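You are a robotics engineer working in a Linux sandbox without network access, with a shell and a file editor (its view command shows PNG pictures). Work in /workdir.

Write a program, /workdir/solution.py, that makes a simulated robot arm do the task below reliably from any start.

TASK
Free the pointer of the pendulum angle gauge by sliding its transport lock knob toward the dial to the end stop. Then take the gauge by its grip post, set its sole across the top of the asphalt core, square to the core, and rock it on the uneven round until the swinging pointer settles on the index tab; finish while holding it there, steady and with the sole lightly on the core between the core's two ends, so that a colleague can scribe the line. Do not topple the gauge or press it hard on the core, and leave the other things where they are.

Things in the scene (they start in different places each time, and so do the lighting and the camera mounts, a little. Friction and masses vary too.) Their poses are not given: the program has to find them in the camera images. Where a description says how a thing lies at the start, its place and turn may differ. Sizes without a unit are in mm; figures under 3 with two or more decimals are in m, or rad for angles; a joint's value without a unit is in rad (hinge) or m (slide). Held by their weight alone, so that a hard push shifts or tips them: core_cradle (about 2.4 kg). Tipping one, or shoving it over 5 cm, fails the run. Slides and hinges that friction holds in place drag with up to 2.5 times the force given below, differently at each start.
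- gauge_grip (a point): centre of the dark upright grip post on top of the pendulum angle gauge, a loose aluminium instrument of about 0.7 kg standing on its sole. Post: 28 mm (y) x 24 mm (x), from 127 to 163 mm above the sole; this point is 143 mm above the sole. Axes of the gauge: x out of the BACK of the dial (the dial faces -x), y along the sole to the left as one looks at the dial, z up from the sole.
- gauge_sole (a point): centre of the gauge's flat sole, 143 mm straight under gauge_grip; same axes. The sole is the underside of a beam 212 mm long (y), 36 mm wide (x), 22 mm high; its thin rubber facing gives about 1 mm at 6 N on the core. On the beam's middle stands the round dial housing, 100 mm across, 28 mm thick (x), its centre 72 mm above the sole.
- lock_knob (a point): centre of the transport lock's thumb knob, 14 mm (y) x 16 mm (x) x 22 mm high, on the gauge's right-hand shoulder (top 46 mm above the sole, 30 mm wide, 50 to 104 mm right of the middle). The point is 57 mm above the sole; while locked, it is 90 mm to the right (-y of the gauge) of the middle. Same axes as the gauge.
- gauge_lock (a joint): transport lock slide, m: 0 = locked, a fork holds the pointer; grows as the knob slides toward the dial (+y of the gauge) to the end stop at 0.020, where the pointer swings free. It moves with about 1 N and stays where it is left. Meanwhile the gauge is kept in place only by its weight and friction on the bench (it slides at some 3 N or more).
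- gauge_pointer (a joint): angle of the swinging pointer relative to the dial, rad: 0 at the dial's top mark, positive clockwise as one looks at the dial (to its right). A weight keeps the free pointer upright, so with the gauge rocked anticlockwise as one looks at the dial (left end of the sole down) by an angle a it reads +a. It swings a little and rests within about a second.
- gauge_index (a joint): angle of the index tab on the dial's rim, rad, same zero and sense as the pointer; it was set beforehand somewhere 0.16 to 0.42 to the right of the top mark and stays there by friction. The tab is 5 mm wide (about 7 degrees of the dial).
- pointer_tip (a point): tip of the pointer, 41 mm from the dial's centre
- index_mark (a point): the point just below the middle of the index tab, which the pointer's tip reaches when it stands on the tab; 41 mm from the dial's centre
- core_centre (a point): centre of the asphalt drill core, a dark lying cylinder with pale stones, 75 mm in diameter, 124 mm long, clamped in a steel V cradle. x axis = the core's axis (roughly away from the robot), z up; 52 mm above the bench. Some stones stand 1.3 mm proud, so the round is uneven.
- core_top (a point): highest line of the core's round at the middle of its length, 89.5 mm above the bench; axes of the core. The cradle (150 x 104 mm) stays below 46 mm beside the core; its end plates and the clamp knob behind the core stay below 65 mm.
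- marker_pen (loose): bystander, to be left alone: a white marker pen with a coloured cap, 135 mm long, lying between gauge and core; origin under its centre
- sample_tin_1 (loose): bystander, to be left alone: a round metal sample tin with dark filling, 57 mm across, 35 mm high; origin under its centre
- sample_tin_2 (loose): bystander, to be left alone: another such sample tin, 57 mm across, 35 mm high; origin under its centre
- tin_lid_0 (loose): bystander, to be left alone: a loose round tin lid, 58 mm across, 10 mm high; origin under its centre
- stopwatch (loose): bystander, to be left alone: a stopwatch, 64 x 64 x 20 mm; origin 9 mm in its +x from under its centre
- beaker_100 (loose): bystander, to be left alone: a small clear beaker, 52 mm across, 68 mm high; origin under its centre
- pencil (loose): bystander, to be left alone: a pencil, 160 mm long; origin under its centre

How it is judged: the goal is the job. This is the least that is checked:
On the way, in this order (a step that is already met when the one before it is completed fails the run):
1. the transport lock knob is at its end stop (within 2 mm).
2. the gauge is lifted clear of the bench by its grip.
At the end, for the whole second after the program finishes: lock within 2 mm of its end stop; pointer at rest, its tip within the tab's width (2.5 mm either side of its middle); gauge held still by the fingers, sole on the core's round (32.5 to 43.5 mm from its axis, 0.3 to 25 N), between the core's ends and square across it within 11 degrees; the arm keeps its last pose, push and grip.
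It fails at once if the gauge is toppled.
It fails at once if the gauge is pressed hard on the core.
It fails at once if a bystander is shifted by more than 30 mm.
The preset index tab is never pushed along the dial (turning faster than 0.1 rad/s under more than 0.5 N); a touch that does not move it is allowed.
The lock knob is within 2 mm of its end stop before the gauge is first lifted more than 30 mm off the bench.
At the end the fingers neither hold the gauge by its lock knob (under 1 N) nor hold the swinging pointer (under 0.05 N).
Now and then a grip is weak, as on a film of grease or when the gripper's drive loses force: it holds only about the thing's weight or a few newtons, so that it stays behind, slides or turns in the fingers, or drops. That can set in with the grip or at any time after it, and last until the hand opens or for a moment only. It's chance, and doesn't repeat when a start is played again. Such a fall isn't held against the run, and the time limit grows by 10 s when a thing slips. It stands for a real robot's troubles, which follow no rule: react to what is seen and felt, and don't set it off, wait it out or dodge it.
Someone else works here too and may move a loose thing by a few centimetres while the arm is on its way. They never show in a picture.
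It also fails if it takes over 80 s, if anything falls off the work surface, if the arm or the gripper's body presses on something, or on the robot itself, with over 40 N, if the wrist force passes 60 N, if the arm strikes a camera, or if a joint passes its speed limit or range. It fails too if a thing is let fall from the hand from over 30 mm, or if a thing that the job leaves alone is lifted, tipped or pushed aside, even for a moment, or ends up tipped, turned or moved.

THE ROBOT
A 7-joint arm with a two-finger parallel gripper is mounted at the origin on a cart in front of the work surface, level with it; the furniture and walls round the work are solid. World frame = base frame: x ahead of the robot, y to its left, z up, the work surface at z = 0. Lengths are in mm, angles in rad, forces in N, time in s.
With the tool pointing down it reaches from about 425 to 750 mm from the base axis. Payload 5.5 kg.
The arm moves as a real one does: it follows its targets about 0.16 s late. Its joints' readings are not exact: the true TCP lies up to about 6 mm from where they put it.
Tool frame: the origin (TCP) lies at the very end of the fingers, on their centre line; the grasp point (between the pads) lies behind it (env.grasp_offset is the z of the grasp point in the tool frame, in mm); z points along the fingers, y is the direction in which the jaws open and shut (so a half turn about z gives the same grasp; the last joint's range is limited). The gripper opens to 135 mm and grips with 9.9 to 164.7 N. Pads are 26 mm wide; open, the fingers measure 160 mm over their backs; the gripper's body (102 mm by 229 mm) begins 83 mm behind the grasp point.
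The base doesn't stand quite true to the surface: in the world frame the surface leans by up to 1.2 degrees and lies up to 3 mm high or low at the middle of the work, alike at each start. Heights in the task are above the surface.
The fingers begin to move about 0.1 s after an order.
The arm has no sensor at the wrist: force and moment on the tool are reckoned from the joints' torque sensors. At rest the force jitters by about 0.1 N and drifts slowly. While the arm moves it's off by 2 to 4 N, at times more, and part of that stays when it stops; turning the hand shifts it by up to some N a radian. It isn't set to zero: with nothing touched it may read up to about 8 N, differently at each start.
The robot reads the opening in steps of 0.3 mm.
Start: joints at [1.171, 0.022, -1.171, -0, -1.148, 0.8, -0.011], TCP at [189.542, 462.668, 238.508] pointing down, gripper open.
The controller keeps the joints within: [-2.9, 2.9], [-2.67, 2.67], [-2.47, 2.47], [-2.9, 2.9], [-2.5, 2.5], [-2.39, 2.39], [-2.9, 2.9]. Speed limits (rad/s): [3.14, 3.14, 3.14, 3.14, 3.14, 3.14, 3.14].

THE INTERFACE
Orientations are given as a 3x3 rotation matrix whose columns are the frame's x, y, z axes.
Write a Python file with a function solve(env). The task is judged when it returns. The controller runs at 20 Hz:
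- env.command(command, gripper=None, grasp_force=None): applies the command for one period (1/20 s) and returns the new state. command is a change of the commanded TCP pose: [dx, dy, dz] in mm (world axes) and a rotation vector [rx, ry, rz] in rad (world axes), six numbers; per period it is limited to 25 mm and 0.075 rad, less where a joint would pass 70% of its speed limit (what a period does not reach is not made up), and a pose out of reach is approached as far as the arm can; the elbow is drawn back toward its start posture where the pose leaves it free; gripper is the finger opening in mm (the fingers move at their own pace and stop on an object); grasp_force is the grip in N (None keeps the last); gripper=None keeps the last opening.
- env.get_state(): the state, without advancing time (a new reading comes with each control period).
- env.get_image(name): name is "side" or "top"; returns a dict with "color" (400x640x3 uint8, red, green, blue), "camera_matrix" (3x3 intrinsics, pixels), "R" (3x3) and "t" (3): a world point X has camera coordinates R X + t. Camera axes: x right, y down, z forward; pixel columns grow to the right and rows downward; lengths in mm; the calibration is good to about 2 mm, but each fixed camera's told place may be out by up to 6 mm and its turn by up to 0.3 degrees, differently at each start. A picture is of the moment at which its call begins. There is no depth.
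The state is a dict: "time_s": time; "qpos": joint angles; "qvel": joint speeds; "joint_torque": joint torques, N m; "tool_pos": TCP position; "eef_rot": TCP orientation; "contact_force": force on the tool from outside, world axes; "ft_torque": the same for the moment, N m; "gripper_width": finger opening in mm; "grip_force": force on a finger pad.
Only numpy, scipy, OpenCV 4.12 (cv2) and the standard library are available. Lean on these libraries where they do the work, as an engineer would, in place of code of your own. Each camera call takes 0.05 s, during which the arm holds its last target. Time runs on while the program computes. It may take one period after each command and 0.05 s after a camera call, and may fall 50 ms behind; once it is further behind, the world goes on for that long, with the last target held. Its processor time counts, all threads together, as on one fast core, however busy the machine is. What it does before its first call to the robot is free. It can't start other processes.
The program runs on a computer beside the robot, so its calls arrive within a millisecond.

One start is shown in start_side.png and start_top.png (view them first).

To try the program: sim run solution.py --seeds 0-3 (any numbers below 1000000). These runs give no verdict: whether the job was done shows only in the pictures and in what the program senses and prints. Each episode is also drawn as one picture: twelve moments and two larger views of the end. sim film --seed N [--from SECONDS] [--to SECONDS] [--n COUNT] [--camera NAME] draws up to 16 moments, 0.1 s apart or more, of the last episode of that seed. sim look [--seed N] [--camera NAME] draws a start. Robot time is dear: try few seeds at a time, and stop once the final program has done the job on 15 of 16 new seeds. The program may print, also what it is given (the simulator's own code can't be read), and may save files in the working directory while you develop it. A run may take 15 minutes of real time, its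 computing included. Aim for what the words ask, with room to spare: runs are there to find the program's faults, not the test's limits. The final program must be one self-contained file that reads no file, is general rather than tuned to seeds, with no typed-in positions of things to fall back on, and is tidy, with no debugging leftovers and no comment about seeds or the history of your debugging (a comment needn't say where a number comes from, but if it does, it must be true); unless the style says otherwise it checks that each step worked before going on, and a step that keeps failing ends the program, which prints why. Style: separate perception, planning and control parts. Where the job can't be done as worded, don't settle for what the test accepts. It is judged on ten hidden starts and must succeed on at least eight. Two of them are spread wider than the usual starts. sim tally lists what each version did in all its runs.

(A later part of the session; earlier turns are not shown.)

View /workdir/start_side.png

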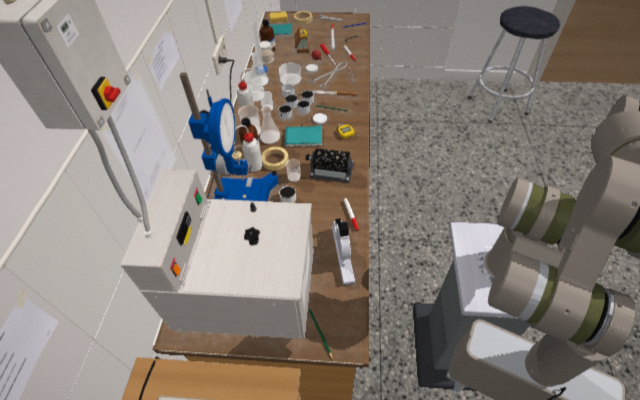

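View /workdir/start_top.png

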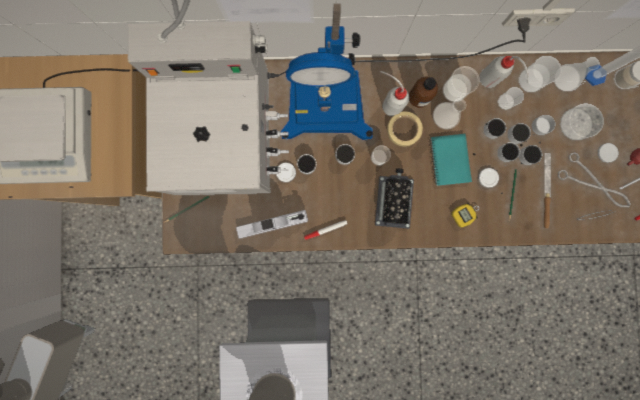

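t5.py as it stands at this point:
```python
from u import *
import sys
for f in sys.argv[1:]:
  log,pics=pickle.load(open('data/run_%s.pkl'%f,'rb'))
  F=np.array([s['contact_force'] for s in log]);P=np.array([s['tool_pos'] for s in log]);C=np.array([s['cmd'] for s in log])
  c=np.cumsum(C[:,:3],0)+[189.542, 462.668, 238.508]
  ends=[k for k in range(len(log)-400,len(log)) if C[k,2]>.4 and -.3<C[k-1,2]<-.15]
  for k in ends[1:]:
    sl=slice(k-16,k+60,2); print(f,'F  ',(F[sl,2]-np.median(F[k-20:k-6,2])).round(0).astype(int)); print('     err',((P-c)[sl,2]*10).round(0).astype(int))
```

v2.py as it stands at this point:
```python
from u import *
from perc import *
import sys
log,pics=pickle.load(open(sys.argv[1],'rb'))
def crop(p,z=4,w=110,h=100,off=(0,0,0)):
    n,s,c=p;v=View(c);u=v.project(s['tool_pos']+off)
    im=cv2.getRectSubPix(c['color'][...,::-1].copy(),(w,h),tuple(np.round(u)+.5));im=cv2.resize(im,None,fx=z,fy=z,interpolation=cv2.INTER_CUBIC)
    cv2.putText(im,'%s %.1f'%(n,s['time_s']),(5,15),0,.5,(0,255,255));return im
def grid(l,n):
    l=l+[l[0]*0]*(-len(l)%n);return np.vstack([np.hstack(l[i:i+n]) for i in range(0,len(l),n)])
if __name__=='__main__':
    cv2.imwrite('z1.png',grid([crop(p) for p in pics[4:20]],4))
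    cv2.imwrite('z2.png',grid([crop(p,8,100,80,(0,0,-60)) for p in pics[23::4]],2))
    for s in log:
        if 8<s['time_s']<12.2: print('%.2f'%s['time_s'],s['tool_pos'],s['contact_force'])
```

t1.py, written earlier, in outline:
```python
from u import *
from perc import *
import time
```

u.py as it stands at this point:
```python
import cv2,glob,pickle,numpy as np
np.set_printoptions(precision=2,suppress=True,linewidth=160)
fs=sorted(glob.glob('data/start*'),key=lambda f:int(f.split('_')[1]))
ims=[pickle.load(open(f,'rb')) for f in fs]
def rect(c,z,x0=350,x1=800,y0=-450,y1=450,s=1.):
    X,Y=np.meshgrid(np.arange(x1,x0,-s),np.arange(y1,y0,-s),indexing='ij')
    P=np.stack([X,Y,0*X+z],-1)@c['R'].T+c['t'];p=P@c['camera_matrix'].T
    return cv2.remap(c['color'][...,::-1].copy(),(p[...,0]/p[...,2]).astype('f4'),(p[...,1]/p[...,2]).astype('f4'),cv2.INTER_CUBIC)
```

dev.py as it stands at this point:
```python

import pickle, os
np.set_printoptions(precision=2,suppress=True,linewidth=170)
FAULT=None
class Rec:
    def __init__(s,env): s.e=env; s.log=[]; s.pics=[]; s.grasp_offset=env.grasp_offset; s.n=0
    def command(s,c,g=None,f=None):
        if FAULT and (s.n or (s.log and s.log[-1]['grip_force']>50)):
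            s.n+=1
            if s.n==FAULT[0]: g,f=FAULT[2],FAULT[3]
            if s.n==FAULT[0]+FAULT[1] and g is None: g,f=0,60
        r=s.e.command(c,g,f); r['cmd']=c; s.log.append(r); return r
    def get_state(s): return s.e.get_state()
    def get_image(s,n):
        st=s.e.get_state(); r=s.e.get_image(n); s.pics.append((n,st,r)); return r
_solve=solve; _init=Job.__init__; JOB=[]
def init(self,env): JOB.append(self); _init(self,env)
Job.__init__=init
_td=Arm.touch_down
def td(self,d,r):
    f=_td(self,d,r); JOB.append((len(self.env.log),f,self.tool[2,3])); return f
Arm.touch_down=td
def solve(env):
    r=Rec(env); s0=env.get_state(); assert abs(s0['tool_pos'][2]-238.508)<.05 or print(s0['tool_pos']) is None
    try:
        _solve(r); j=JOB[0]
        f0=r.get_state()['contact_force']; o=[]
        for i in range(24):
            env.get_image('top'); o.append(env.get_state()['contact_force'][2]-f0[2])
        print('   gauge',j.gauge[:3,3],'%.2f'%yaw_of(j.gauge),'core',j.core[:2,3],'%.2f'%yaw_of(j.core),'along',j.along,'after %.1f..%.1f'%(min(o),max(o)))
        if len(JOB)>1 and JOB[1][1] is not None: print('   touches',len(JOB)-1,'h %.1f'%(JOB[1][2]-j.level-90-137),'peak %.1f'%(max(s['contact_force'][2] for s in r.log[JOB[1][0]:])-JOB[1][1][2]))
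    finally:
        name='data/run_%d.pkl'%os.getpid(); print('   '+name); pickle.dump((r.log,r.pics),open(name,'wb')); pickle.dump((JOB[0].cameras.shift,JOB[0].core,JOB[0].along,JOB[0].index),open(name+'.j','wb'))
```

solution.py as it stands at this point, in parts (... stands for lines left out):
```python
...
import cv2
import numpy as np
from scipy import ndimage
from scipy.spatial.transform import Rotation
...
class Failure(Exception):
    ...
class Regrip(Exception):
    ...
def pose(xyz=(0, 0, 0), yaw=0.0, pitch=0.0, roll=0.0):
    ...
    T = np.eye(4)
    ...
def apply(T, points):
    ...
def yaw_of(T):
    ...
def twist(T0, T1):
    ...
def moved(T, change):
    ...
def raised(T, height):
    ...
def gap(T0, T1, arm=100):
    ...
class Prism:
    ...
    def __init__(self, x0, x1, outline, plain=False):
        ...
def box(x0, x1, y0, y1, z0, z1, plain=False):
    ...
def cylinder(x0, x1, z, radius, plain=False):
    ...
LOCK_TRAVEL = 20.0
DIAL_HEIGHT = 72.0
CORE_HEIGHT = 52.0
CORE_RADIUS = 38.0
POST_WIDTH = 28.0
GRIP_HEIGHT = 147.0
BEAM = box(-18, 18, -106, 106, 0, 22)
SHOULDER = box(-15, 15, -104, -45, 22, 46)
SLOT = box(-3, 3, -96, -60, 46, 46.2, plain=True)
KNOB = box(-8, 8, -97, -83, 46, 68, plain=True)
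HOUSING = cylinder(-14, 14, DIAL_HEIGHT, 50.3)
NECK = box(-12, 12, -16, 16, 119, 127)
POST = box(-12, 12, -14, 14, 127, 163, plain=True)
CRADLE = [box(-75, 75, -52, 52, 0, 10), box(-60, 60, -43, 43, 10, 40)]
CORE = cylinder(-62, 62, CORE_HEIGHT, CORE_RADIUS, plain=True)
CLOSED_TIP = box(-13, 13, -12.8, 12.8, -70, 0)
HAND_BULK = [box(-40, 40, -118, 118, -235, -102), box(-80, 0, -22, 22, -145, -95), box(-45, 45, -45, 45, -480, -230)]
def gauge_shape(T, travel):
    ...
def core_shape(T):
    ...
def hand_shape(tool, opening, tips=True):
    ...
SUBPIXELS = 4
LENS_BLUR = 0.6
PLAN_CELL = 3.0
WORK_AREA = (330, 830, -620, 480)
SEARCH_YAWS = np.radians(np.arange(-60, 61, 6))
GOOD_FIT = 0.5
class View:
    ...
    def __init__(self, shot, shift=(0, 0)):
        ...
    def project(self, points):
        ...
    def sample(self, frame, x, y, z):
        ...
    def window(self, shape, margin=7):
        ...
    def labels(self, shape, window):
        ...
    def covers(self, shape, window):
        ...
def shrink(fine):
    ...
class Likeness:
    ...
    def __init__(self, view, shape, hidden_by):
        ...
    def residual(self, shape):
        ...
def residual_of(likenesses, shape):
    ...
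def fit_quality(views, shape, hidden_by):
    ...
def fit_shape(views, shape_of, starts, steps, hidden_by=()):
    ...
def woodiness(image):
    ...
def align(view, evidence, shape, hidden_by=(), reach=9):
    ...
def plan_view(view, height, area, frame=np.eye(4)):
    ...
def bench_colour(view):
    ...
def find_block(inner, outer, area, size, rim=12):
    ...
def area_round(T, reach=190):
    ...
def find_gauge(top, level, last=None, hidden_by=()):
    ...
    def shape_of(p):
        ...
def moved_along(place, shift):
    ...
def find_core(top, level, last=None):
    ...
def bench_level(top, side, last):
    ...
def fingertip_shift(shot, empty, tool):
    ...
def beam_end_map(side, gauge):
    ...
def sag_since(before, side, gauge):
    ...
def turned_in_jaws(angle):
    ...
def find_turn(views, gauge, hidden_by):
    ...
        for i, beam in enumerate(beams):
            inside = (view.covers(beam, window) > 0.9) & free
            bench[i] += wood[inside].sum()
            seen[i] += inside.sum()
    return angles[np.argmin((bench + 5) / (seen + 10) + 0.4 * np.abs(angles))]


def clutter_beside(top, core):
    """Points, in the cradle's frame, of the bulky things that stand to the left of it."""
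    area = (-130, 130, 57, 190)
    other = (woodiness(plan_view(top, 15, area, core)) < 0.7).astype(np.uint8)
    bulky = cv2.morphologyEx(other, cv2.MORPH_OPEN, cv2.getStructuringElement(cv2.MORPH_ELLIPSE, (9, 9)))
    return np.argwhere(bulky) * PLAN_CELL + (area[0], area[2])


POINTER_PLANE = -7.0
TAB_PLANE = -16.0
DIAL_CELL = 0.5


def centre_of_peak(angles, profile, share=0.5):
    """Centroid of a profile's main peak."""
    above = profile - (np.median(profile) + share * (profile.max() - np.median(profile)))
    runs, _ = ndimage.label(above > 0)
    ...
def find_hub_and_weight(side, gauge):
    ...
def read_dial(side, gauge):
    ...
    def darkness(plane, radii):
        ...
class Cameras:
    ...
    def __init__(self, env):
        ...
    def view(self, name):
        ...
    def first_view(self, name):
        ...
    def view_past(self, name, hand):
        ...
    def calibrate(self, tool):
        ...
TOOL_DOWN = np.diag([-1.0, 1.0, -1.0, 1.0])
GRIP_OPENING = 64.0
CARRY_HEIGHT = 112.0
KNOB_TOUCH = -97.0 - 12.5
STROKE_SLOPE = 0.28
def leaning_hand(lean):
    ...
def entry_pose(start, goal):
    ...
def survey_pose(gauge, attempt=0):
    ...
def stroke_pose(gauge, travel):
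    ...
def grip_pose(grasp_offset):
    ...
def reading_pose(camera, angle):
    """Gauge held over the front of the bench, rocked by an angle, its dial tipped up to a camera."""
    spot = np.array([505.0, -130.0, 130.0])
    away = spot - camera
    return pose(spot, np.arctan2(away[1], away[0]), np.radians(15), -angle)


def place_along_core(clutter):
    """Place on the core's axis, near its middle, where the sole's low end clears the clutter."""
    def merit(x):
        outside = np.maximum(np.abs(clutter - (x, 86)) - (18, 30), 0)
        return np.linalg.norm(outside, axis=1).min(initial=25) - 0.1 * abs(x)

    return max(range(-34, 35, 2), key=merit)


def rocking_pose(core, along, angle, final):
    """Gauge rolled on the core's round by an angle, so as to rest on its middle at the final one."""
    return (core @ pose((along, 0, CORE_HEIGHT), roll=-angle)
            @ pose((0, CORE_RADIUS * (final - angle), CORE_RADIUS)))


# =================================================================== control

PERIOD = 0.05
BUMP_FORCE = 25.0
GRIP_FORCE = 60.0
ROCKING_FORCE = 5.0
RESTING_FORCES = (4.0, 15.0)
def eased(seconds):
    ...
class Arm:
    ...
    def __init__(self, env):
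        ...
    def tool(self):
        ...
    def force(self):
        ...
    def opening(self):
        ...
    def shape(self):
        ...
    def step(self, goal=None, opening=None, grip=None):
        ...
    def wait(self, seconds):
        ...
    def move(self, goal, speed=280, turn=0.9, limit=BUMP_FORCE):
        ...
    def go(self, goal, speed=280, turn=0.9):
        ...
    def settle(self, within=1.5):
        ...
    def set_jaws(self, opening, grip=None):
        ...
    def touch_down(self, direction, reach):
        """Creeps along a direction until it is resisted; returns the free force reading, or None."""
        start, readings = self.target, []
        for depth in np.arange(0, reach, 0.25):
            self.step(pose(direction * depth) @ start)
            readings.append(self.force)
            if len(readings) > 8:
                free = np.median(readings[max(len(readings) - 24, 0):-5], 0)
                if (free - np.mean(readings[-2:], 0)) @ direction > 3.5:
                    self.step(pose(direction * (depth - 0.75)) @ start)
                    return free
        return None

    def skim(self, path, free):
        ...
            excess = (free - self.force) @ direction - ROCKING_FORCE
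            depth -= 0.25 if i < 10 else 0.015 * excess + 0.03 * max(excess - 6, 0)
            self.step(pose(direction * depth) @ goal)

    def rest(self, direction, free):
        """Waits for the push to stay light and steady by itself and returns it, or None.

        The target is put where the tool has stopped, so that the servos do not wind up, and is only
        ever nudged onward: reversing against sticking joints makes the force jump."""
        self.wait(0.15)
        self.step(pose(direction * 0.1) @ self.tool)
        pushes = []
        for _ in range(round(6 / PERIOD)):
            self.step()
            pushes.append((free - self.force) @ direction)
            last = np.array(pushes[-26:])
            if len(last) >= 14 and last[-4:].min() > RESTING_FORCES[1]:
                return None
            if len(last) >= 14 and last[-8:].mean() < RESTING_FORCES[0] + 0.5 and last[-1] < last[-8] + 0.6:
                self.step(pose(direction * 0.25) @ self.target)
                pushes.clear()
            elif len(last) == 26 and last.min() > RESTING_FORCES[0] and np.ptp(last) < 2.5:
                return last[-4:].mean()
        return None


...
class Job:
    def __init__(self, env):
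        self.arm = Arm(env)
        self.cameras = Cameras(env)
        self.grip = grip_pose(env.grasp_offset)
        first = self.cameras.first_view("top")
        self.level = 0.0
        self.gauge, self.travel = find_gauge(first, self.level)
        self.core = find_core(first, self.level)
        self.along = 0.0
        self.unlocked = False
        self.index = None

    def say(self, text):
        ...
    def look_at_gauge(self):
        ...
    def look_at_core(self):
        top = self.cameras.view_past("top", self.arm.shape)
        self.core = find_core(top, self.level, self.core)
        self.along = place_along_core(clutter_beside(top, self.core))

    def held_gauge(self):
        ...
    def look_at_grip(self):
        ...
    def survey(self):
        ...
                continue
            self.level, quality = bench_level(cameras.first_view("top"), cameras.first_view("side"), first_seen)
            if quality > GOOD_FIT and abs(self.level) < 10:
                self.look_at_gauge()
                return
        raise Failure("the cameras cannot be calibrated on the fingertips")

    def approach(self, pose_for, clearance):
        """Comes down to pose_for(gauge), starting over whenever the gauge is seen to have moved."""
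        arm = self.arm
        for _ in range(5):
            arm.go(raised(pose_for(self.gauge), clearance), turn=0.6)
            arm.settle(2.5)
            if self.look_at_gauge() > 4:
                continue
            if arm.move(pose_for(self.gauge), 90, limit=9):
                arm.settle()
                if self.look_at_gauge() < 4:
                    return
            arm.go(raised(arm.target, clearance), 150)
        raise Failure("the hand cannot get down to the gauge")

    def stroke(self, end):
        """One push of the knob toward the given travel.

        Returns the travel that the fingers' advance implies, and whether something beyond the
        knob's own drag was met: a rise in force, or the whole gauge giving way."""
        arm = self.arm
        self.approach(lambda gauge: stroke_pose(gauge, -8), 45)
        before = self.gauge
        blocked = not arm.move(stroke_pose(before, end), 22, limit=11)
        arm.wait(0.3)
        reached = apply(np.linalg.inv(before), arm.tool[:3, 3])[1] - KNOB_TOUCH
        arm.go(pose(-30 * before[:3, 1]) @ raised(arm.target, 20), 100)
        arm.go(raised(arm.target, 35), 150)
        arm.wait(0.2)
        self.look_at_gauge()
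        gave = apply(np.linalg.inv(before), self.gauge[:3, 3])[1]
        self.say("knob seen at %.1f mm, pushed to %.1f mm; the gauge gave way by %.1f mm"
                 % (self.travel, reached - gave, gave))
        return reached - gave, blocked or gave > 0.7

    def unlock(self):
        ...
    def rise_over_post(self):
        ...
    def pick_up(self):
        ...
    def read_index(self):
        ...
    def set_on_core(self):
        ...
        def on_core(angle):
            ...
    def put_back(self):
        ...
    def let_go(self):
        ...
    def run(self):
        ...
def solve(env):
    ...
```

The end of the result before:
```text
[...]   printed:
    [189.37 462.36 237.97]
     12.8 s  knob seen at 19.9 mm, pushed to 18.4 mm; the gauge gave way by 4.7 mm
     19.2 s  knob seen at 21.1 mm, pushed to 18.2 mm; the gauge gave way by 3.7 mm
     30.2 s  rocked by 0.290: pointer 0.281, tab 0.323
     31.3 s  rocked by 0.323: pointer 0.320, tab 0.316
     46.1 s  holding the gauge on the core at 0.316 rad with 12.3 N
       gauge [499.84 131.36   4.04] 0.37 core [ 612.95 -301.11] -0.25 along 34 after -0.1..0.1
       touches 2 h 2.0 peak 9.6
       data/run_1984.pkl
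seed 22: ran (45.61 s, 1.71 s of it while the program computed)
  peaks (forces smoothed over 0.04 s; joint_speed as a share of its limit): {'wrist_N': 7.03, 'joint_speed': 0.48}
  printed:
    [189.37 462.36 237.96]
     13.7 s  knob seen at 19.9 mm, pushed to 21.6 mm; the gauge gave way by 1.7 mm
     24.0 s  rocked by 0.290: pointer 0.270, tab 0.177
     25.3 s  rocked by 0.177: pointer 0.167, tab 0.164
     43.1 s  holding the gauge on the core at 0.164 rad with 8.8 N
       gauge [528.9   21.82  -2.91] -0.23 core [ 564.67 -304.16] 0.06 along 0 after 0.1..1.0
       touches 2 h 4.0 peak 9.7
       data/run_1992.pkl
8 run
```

```bash
cd /workdir; python3 t5.py 1931 1933 1975 1984 1932 1937;  python3 - data/run_1932.pkl <<'E'
from v2 import *
for s in log[::8]:
    if 13<s['time_s']<29: print('%.2f'%s['time_s'],s['tool_pos'],s['contact_force'],'%.1f'%s['grip_force'],s['gripper_width'])
import solution as S
from t1 import overlay
log,pics=pickle.load(open('data/run_1984.pkl','rb'));sh=pickle.load(open('data/run_1984.pkl.j','rb'))[0];print(sh)
o=[]
for n,s,c in pics[2:4]:
    T=np.eye(4);T[:3,:3]=s['eef_rot'];T[:3,3]=s['tool_pos']
    o.append(overlay(S.View(c,sh[n]),[(S.CLOSED_TIP,T)],8,(60,70)))
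top,side=[S.View(c,sh[n]) for n,s,c in pics[:2]]
l,q=S.bench_level(top,side,None);g,t=S.find_gauge(top,l);print(l,q)
o+=[overlay(v,S.gauge_shape(g,0),8,(60,70)) for v in (top,side)]
for n,s,c in pics:
    if n=='side' and s['grip_force']>30:
        T=np.eye(4);T[:3,:3]=s['eef_rot'];T[:3,3]=s['tool_pos'];print(S.read_dial(S.View(c,sh[n]),T@np.linalg.inv(S.grip_pose(-11.5))))
cv2.imwrite('z1.png',np.hstack(o))
import glob
e=[]
for sd in (9,17,19,21):
    f=sorted(glob.glob('pics/film_*_%d.png'%sd),key=lambda f:int(f.split('_')[1]))[-1];im=cv2.imread(f)
    e.append(cv2.resize(np.hstack([im[820:1020,220:480],im[780:980,820:1020]]),None,fx=2,fy=2,interpolation=cv2.INTER_CUBIC))
cv2.imwrite('z2.png',grid(e,2))
E
```

View /workdir/z1.png

View /workdir/z2.png

```text
1931 F   [ 0  0  0  0  1  1  2  3  6  6  6  6  5  8 10 10 10 11 11 12 12 12 12 12 12 12 12 12 12]
     err [10 10 11 12 13 14 15 19 13 13 -4 -4 -4 -4 -5 -5 -5 -5 -6 -5 -6 -6 -6 -6 -6 -6 -6 -6 -6]
1933 F   [ 0  0  0  0  0  0  1  3  6  6  6  6  6  9  9 10 10 10 10 10 10 10 11 11 11 11 11]
     err [ 2  9 10 11 12 13 14 17 11 11 -4 -4 -4 -5 -6 -6 -6 -6 -6 -6 -6 -6 -6 -6 -6 -6 -6]
1975 F   [ 0 -1  0  0 -1  0  0  4  7  7  7  7  7  9  9  9 10 10 10 10 10 11 11 11 11 11 11 12 12 11]
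     err [22 18 17 16 14  9  9 10  4  3 -4 -4 -4 -4 -4 -4 -4 -4 -4 -4 -4 -5 -5 -5 -5 -5 -5 -5 -4 -3]
1984 F   [ 0  0  0 -1  0  0  0  3  7  6  7  7  7 10 11 12 12 12 12 12 12 12 12 12 12 12]
     err [25 23  9  0  2  3  2  6  0  1 -5 -5 -5 -6 -6 -6 -6 -6 -6 -6 -6 -6 -6 -6 -6 -6]
1932 F   [ 1  1  0  0  0  0  1  4  6  6  6  6  6  9  9 10 11 11  8  7  6  5  4  4  3  3  3  3  1  0  0  0  0  1  3  4  4  4]
     err [-3  6  8  9 11 12 14 17 12 12 -4 -4 -4 -5 -6 -6 -6 -7 -6 -5 -5 -5 -5 -4 -4 -2 -1 -1  1  1  1  2  1  3  2  2  2  2]
1937 F   [ 0  0  0  0  0 -1  0  3  6  5  5  5  5  5  6  8  8  8  8  8  8  8  6  5  3  3  2  2  2  0 -2 -2 -2 -2 -2 -2 -2  1]
     err [ 2  3  8 11 12 14 15 19 13 13 -4 -4 -4 -6 -6 -6 -6 -6 -6 -6 -6 -6 -6 -5 -5 -4 -2 -2 -2 -1  1  1  1  1  4  4  4  2]
13.22 [491.52  25.32  95.59] [ 2.68 -2.74  0.34] 0.0 0.5760000000000001
13.78 [489.48  24.53 111.29] [ 1.82 -2.33  1.31] 0.0 0.5760000000000001
14.18 [490.15  24.67 148.91] [ 4.12 -2.92  1.43] 0.0 0.5760000000000001
14.58 [490.17  24.64 199.86] [ 4.02 -1.45  0.76] 0.0 4.896
14.98 [493.73  67.33 194.63] [ 1.89 -1.16  2.61] 0.0 63.36
15.38 [505.89 131.71 192.13] [ 2.3  -2.12 -0.73] 0.0 63.93600000000001
16.04 [510.49 139.78 194.01] [ 2.34 -1.07  1.92] 0.0 63.93600000000001
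16.44 [510.64 140.92 176.8 ] [ 1.49 -2.17  0.59] 0.0 63.93600000000001
16.84 [512.71 138.86 148.78] [ 4.24 -2.06  0.86] 0.0 63.93600000000001
17.43 [513.68 138.18 134.18] [ 4.11 -0.64  2.26] 0.0 63.93600000000001
17.83 [515.72 138.1  149.88] [ 4.81 -1.15  0.46] 0.0 63.93600000000001
18.23 [514.36 137.75 187.78] [ 3.07 -2.18  0.81] 0.0 63.93600000000001
18.63 [512.11 140.74 194.87] [ 3.08 -2.42  1.6 ] 0.0 63.93600000000001
19.26 [511.41 141.   189.79] [ 3.32 -1.92  2.6 ] 0.0 63.93600000000001
19.66 [510.53 141.75 164.42] [ 2.59 -2.68  1.23] 0.0 63.93600000000001
20.06 [512.98 138.78 142.52] [ 3.94 -1.97  1.32] 0.0 63.93600000000001
20.59 [512.93 137.91 134.31] [ 4.97 -2.03  1.41] 0.0 63.93600000000001
20.99 [515.03 137.55 150.08] [ 2.35 -2.21 -1.88] 0.0 63.93600000000001
21.39 [513.46 137.39 187.29] [ 4.24 -2.42  1.19] 0.0 63.93600000000001
21.98 [512.57 139.84 193.92] [ 3.81 -1.39  1.07] 0.0 63.93600000000001
22.38 [510.29 139.87 186.25] [ 3.4  -2.06  1.54] 0.0 63.93600000000001
22.77 [510.35 142.53 157.67] [ 3.61 -2.4  -0.38] 0.0 63.93600000000001
23.18 [511.57 141.07 137.48] [ 3.5  -1.71 -0.41] 0.0 63.93600000000001
23.57 [512.26 139.47 134.99] [ 2.89 -1.35 -0.23] 0.0 63.93600000000001
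23.98 [512.36 139.39 134.93] [ 2.84 -1.34 -0.28] 0.0 63.93600000000001
24.60 [512.21 139.3  134.11] [ 2.43 -1.52  0.07] 0.0 51.552
25.05 [512.4  139.31 134.11] [ 3.45 -1.45 -0.14] 60.0 27.648
25.45 [512.67 138.55 141.87] [ 2.77 -1.73 -6.51] 60.0 27.648
25.90 [512.25 138.25 148.9 ] [ 3.31 -1.58 -6.24] 60.0 27.648
26.30 [512.79 139.44 194.77] [ 3.75 -1.91 -5.98] 60.0 27.648
26.70 [513.16 139.29 244.18] [ 1.42 -2.25 -4.87] 60.0 27.648
27.10 [510.29 118.12 248.26] [ 1.92 -0.25 -6.28] 60.0 27.648
27.50 [509.86  41.12 253.96] [ 3.4  -0.66 -5.85] 60.0 27.648
27.90 [509.43 -49.97 258.74] [ 3.83 -0.71 -4.69] 60.0 27.648
28.30 [ 508.4  -114.66  265.1 ] [ 3.13 -2.94 -5.11] 60.0 27.648
28.70 [ 512.36 -127.1   267.69] [ 2.1  -2.13 -6.14] 60.0 27.648
{'top': array([-0.42, -0.75]), 'side': array([3.02, 0.35])}
4.23776935161856 0.7901588135169736
None
None
(np.float64(0.28388865431651583), np.float64(0.3241417301881891), np.float64(-3.5057794283380828))
(np.float64(0.2852383779832296), np.float64(0.33091994277882786), np.float64(-3.3754422485621394))
(np.float64(0.27778930146641284), np.float64(0.31465573535759894), np.float64(-3.4354404246110746))
(np.float64(0.2786751109828335), np.float64(0.3226863716937286), np.float64(-3.2787995712394005))
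(np.float64(0.31069419558661326), np.float64(0.3129802769722848), np.float64(-3.783553004455749))
(np.float64(0.315299875734958), np.float64(0.32111395979816665), np.float64(-3.796850440443317))
(np.float64(0.3244015915163827), np.float64(0.3185186065243579), np.float64(-3.5815762909560216))
(np.float64(0.32403992817927896), np.float64(0.31134264002692874), np.float64(-3.5847030230872856))
None
```

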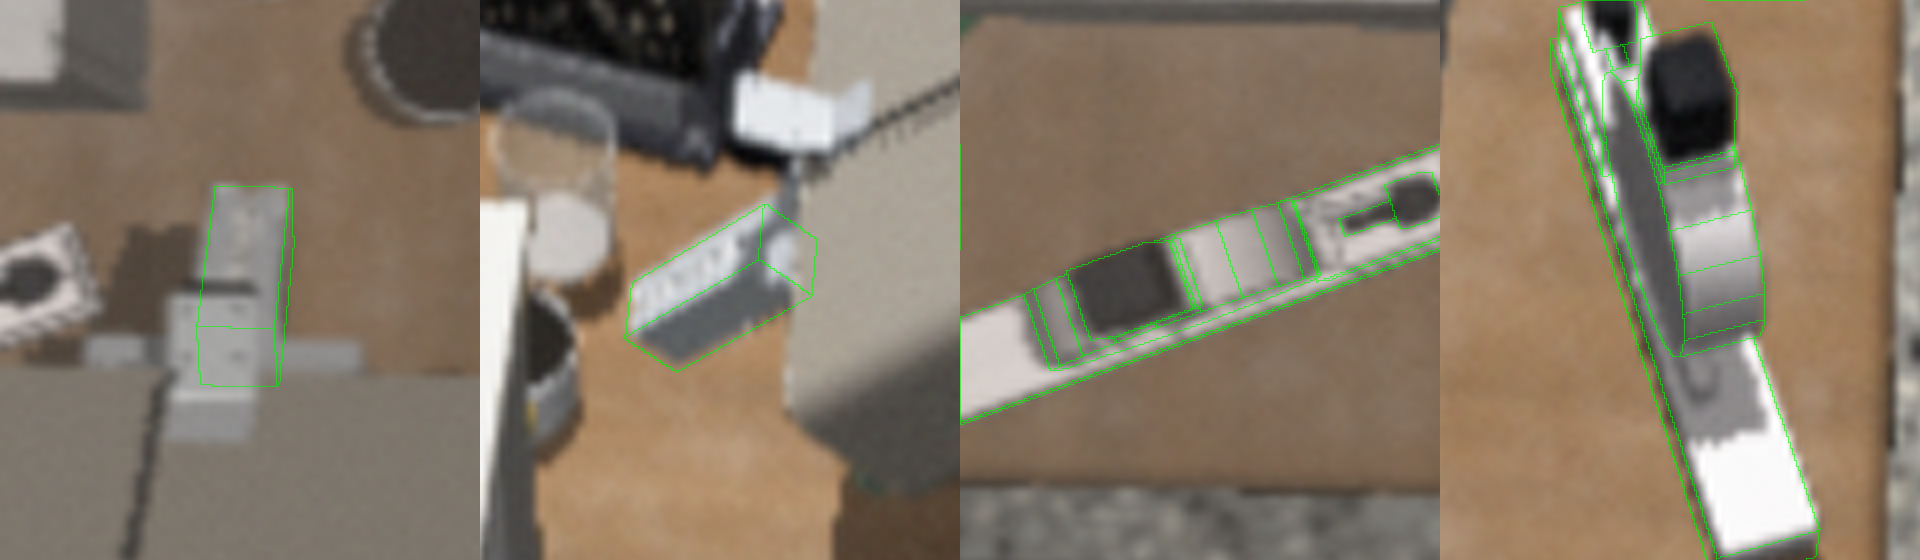

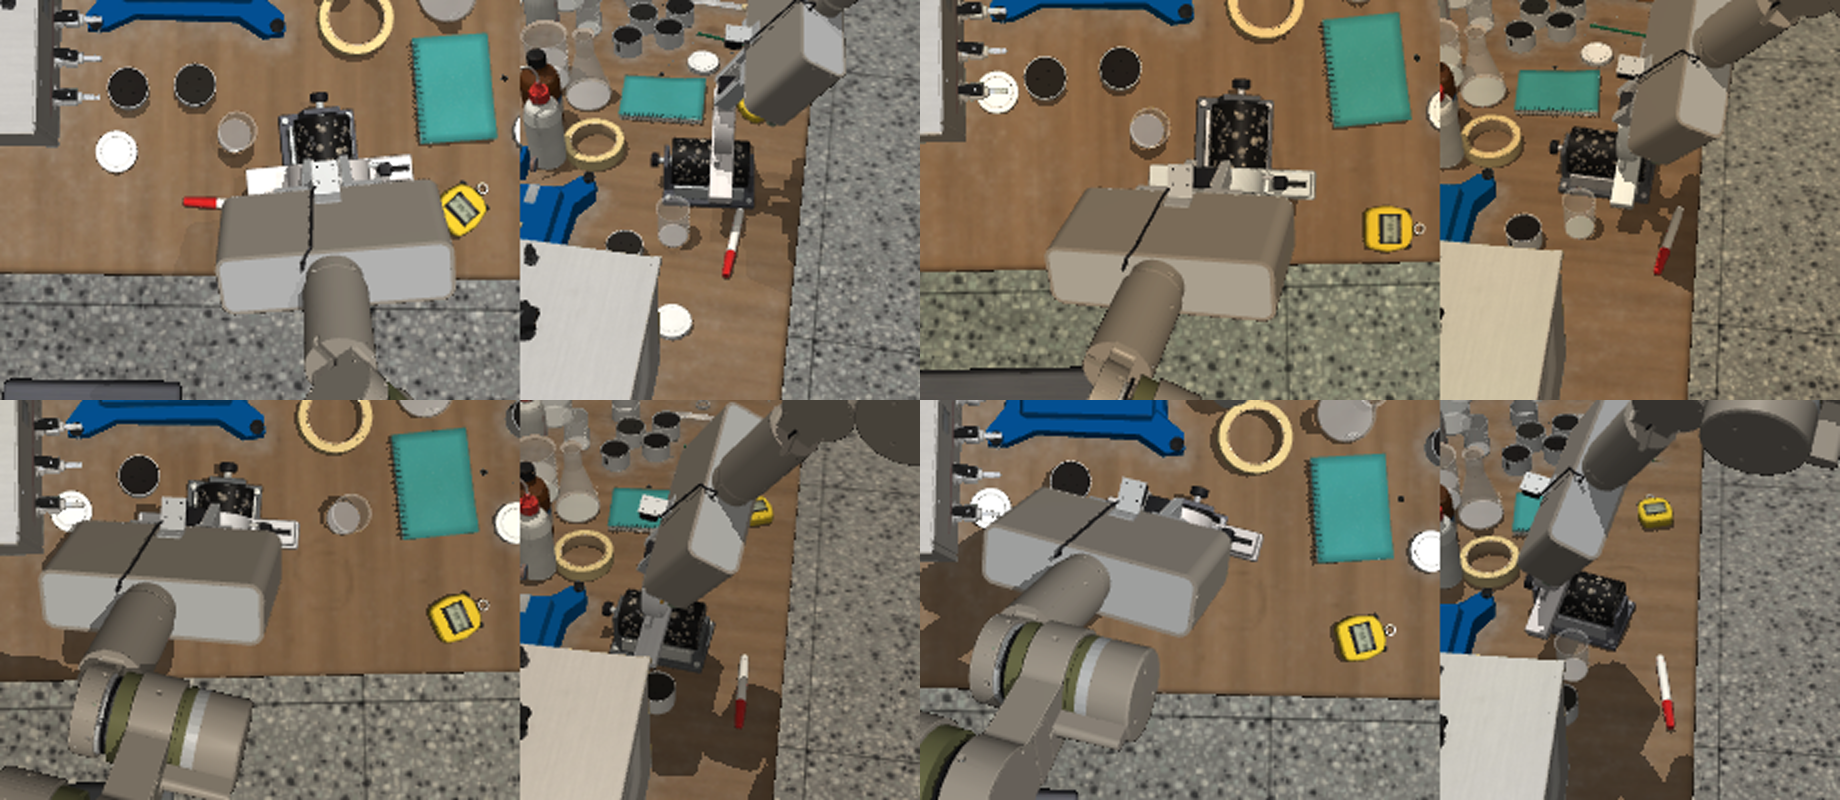

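```bash
cd /workdir; python3 - data/run_1932.pkl <<'E'
from v2 import *
import solution as S
def tool(s):
    T=np.eye(4);T[:3,:3]=s['eef_rot'];T[:3,3]=s['tool_pos'];return T
sh=pickle.load(open('data/run_1932.pkl.j','rb'))[0]
g=None;o=[]
for n,s,c in pics:
    if n=='top' and 10<s['time_s']<25:
        g,t=S.find_gauge(S.View(c,sh[n]),-3.5,g,S.hand_shape(tool(s),s['gripper_width']));print(s['time_s'],g[:2,3],round(S.yaw_of(g),3),t);o.append(crop((n,s,c),4,110,60))
cv2.imwrite('z2.png',grid(o,4))
o=[]
for f in (1984,1933,1931,1967):
    log,pics=pickle.load(open('data/run_%d.pkl'%f,'rb'));sh,core,along,idx=pickle.load(open('data/run_%d.pkl.j'%f,'rb'))
    v=S.View(pics[0][2],sh['top']);x,y=np.mgrid[120:-120:-.5,200:-120:-.5]
    im=v.sample(core,x,y,5)[...,::-1].astype('u1').copy()
    px=lambda x,y:(int((200-y)*2),int((120-x)*2))
    for p in S.clutter_beside(v,core): cv2.circle(im,px(*p),1,(0,0,255),-1)
    cv2.rectangle(im,px(along-18,113),px(along+18,-85),(0,255,0))
    n,s,c=[p for p in pics if p[0]=='top'][-1]
    G=tool(s)@np.linalg.inv(S.grip_pose(-11.5));im2=S.View(c,sh['top']).sample(G,x,y,22)[...,::-1].astype('u1').copy();cv2.rectangle(im2,px(-18,106),px(18,-106),(0,255,0))
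    o+=[im,im2]
cv2.imwrite('z1.png',grid([cv2.resize(i,None,fx=.75,fy=.75) for i in o],4))
E
```

View /workdir/z1.png

View /workdir/z2.png

```text
13.5667 [504.72 140.66] -0.197 21.766320439226536
15.5833 [507.69 139.61] -0.187 22.201794519812534
17.1917 [506.4  142.37] -0.169 19.993626754700436
18.6833 [506.92 138.5 ] -0.181 23.548265963750424
20.4083 [506.17 142.13] -0.168 20.13608596589849
21.7417 [506.87 139.4 ] -0.178 22.577206744167803
24.175 [506.32 142.02] -0.171 20.299850062182067
24.35 [506.31 142.26] -0.171 20.253883781246135
```

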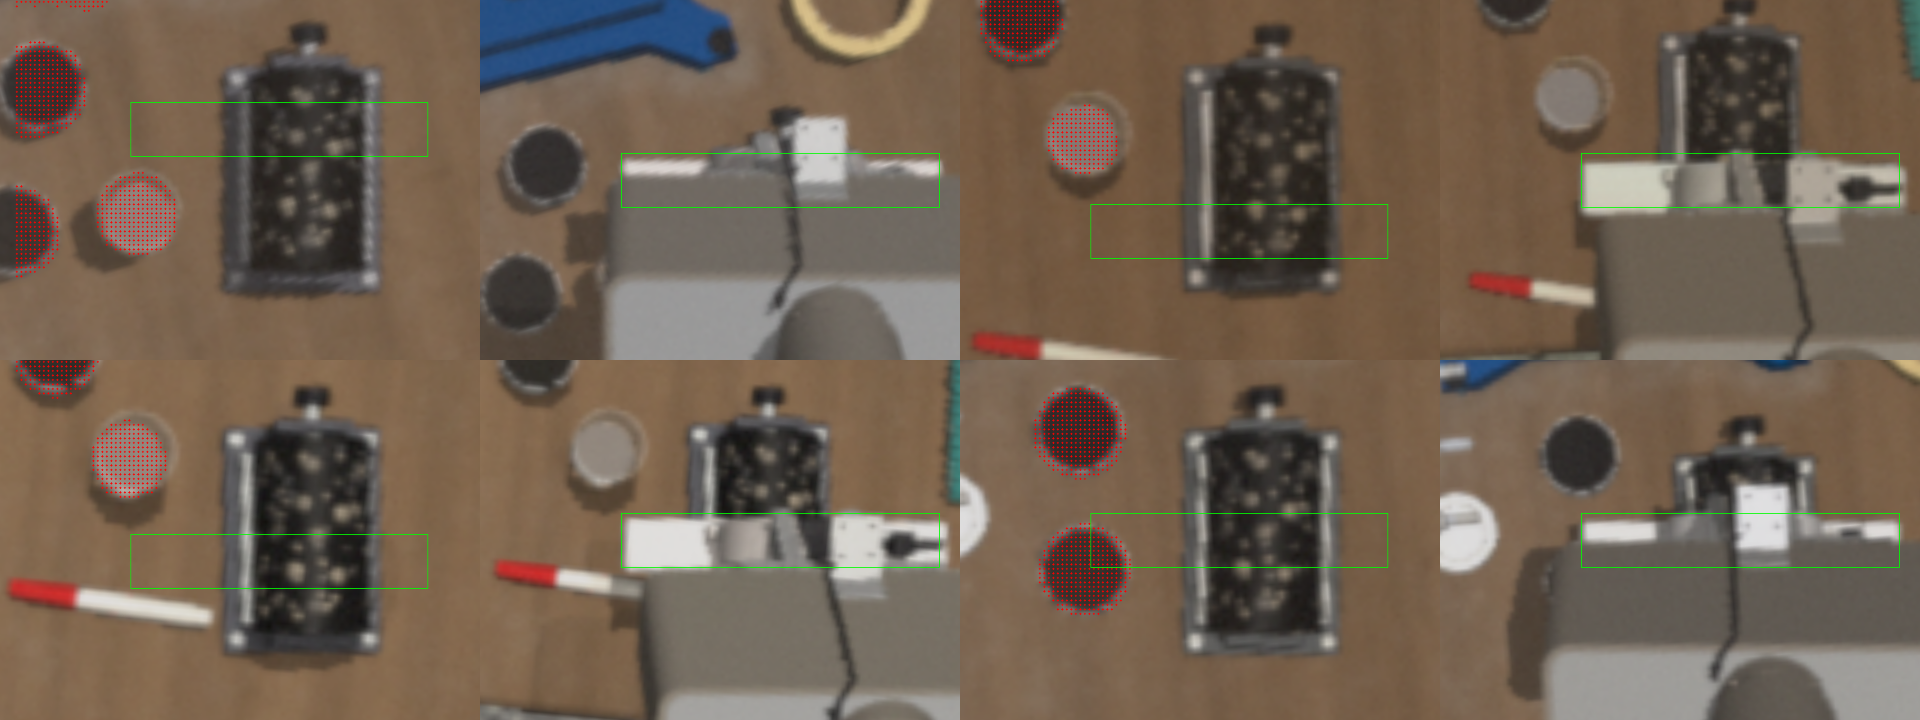

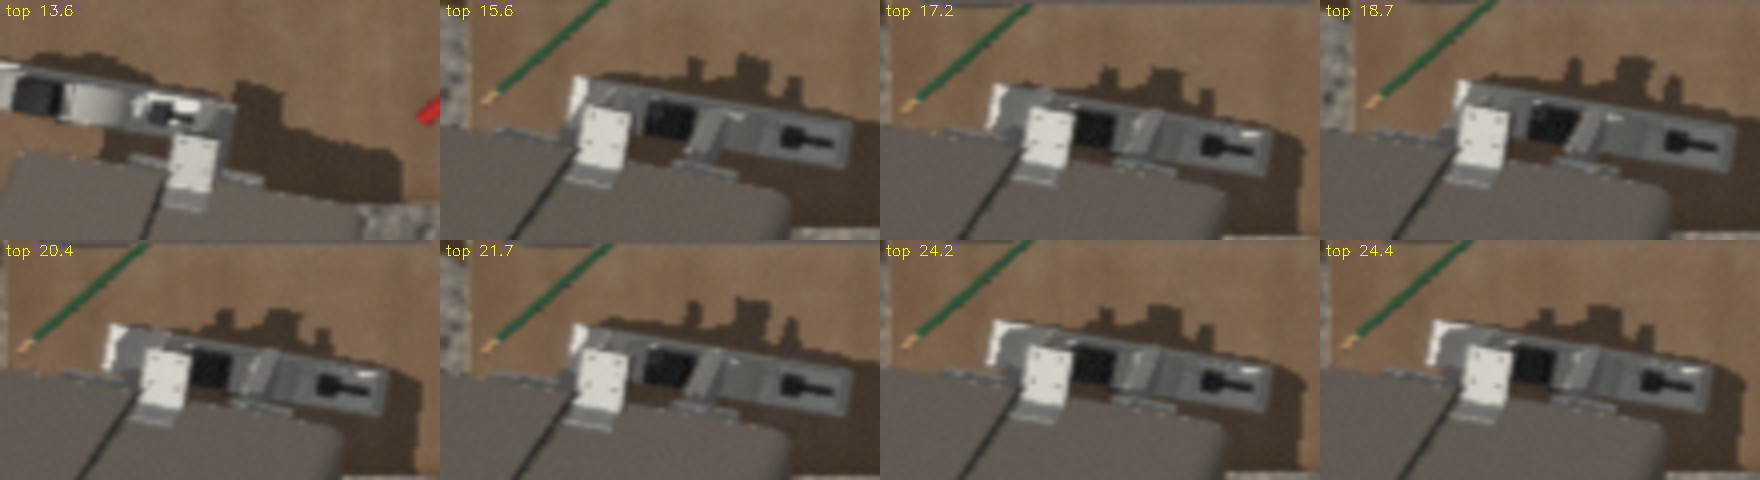

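```bash
cd /workdir; python3 - <<'E'
s=open('solution.py').read()
def sub(a,b):
    global s
    assert s.count(a)==1,a
    s=s.replace(a,b)
def rep(a,b,new):
    global s
    i=s.index(a); j=s.index(b,i) if b else len(s); s=s[:i]+new+s[j:]
rep("def clutter_beside","POINTER_PLANE = ",'''def clutter_beside(top, core):
    """Points, in the cradle's frame, of things to its left that may be tall enough to meet the sole.

    Thin things (pen, pencil) and dark ones (the tins) pass under it."""
    area = (-130, 130, 57, 190)
    plan = plan_view(top, 10, area, core)
    pale = ((woodiness(plan) < 0.7) & (plan.max(2) > 0.52 * bench_colour(top)[0])).astype(np.uint8)
    bulky = cv2.morphologyEx(pale, cv2.MORPH_OPEN, cv2.getStructuringElement(cv2.MORPH_ELLIPSE, (9, 9)))
    return np.argwhere(bulky) * PLAN_CELL + (area[0], area[2])


''')
rep("def place_along_core","# =================================================================== control",'''def choose_seat(clutter):
    """(Place along the core, skew) at which the sole's low end clears the clutter.

    The middle of the core is preferred, and skew is used only when no square seat is clear."""
    def merit(seat):
        along, skew = seat
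        x, y = (clutter - (along, 0)).T
        beyond = np.c_[np.abs(x + skew * y) - 18, np.abs(y - 86) - 30]
        clearance = np.linalg.norm(np.maximum(beyond, 0), axis=1) + np.minimum(beyond.max(1), 0)
        return clearance.min(initial=18) - 0.1 * abs(along) - 50 * abs(skew)

    return max(((along, skew) for along in range(-40, 43, 2) for skew in (0, -0.05, 0.05, -0.1, 0.1)), key=merit)


def rocking_pose(core, seat, angle, final):
    """Gauge rolled on the core's round by an angle, so as to rest on its middle at the final one."""
    along, skew = seat
    return (core @ pose((along, 0, CORE_HEIGHT), roll=-angle)
            @ pose((0, CORE_RADIUS * (final - angle), CORE_RADIUS), skew))


''')
s=s.replace("self.along = 0.0","self.seat = None").replace("self.along = place_along_core(","self.seat = choose_seat(").replace("self.along","self.seat")
sub('''        The target is put where the tool has stopped, so that the servos do not wind up, and is only
        ever nudged onward: reversing against sticking joints makes the force jump."""
        self.wait(0.15)
        self.step(pose(direction * 0.1) @ self.tool)
''','''        The target is only ever nudged onward: reversing against sticking joints makes the force jump."""
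''')
sub('''@ direction > 3.5:
                    self.step(pose(direction * (depth - 0.75)) @ start)
''','''@ direction > 3.2:
                    reached = twist(start, self.tool)[:3] @ direction
                    self.step(pose(direction * min(reached + 1.0, depth - 0.6)) @ start)
''')
rep("    def approach(self","    def stroke(self",'''    def approach(self, pose_for, clearance):
        """Comes down to pose_for(gauge), starting over whenever the gauge is seen to have moved."""
        arm = self.arm
        for _ in range(5):
            arm.go(raised(pose_for(self.gauge), clearance), turn=0.6)
            arm.settle(2.5)
            if self.look_at_gauge() > 6:
                continue
            aimed_at = self.gauge
            if arm.move(pose_for(aimed_at), 80, limit=9):
                arm.settle()
                if self.look_at_gauge() < 8:
                    self.gauge = aimed_at
                    return
            arm.move(raised(arm.target, clearance), 150, limit=np.inf)
        raise Failure("the hand cannot get down to the gauge")

''')
open('solution.py','w').write(s)
d=open('dev.py').read().replace('.along','.seat')
d=d[:d.index("; s0=env")]+d[d.index("\n",d.index("; s0=env")):]
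d=d.replace("        if len(JOB)>1","        Q=np.array([s['qpos'] for s in r.log]); print('   qmax',np.abs(Q).max(0))\n        if len(JOB)>1")
open('dev.py','w').write(d)
E
python3 - <<'E'
from u import *
for f in sorted(glob.glob('data/run_1[789]*.pkl')):
    log,_=pickle.load(open(f,'rb'));Q=np.array([s['qpos'] for s in log]);i=Q[:,2].argmin();s=log[i];w=s['tool_pos']-415*s['eef_rot'][:,2]
    print(f,Q[i],'t %.0f'%s['time_s'],'r %.0f z %.0f'%(np.hypot(*w[:2]),w[2]))
E
```

```text
data/run_1730.pkl [ 0.11 -0.77 -2.33 -0.27 -1.11 -0.09  0.56] t 24 r 269 z 394
data/run_1731.pkl [ 0.42 -0.81 -2.35 -0.27 -1.13 -0.09  0.57] t 11 r 260 z 395
data/run_1732.pkl [-0.33 -0.65 -2.25  0.32 -1.07 -0.05 -0.49] t 11 r 300 z 397
data/run_1735.pkl [-0.85 -0.77 -2.28  0.48 -1.2   0.03 -0.82] t 9 r 271 z 413
data/run_1763.pkl [-0.44 -0.75 -2.3   0.39 -1.14 -0.04 -0.63] t 11 r 275 z 397
data/run_1771.pkl [-0.91 -0.68 -2.28  0.54 -1.18  0.06 -1.01] t 12 r 286 z 395
data/run_1780.pkl [ 0.13 -0.72 -2.31 -0.23 -1.09 -0.1   0.5 ] t 13 r 280 z 394
data/run_1788.pkl [-0.13 -0.62 -2.23  0.19 -1.02 -0.08 -0.24] t 11 r 309 z 396
data/run_1931.pkl [-0.81 -0.79 -2.32  0.46 -1.2  -0.01 -0.79] t 13 r 264 z 398
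data/run_1932.pkl [ 0.42 -0.77 -2.34 -0.34 -1.12 -0.07  0.71] t 12 r 268 z 395
data/run_1933.pkl [-0.17 -0.87 -2.35  0.06 -1.21 -0.16 -0.03] t 11 r 244 z 395
data/run_1937.pkl [ 0.03 -0.77 -2.32 -0.21 -1.14 -0.13  0.44] t 12 r 266 z 394
data/run_1967.pkl [ 0.29 -0.79 -2.33 -0.34 -1.15 -0.07  0.71] t 10 r 262 z 402
data/run_1975.pkl [-0.61 -0.6  -2.22  0.41 -1.06 -0.02 -0.68] t 12 r 311 z 397
data/run_1984.pkl [-0.29 -0.78 -2.24  0.24 -1.08 -0.11 -0.36] t 6 r 281 z 439
data/run_1992.pkl [-0.13 -0.73 -2.29 -0.03 -1.1  -0.13  0.13] t 12 r 278 z 396
```

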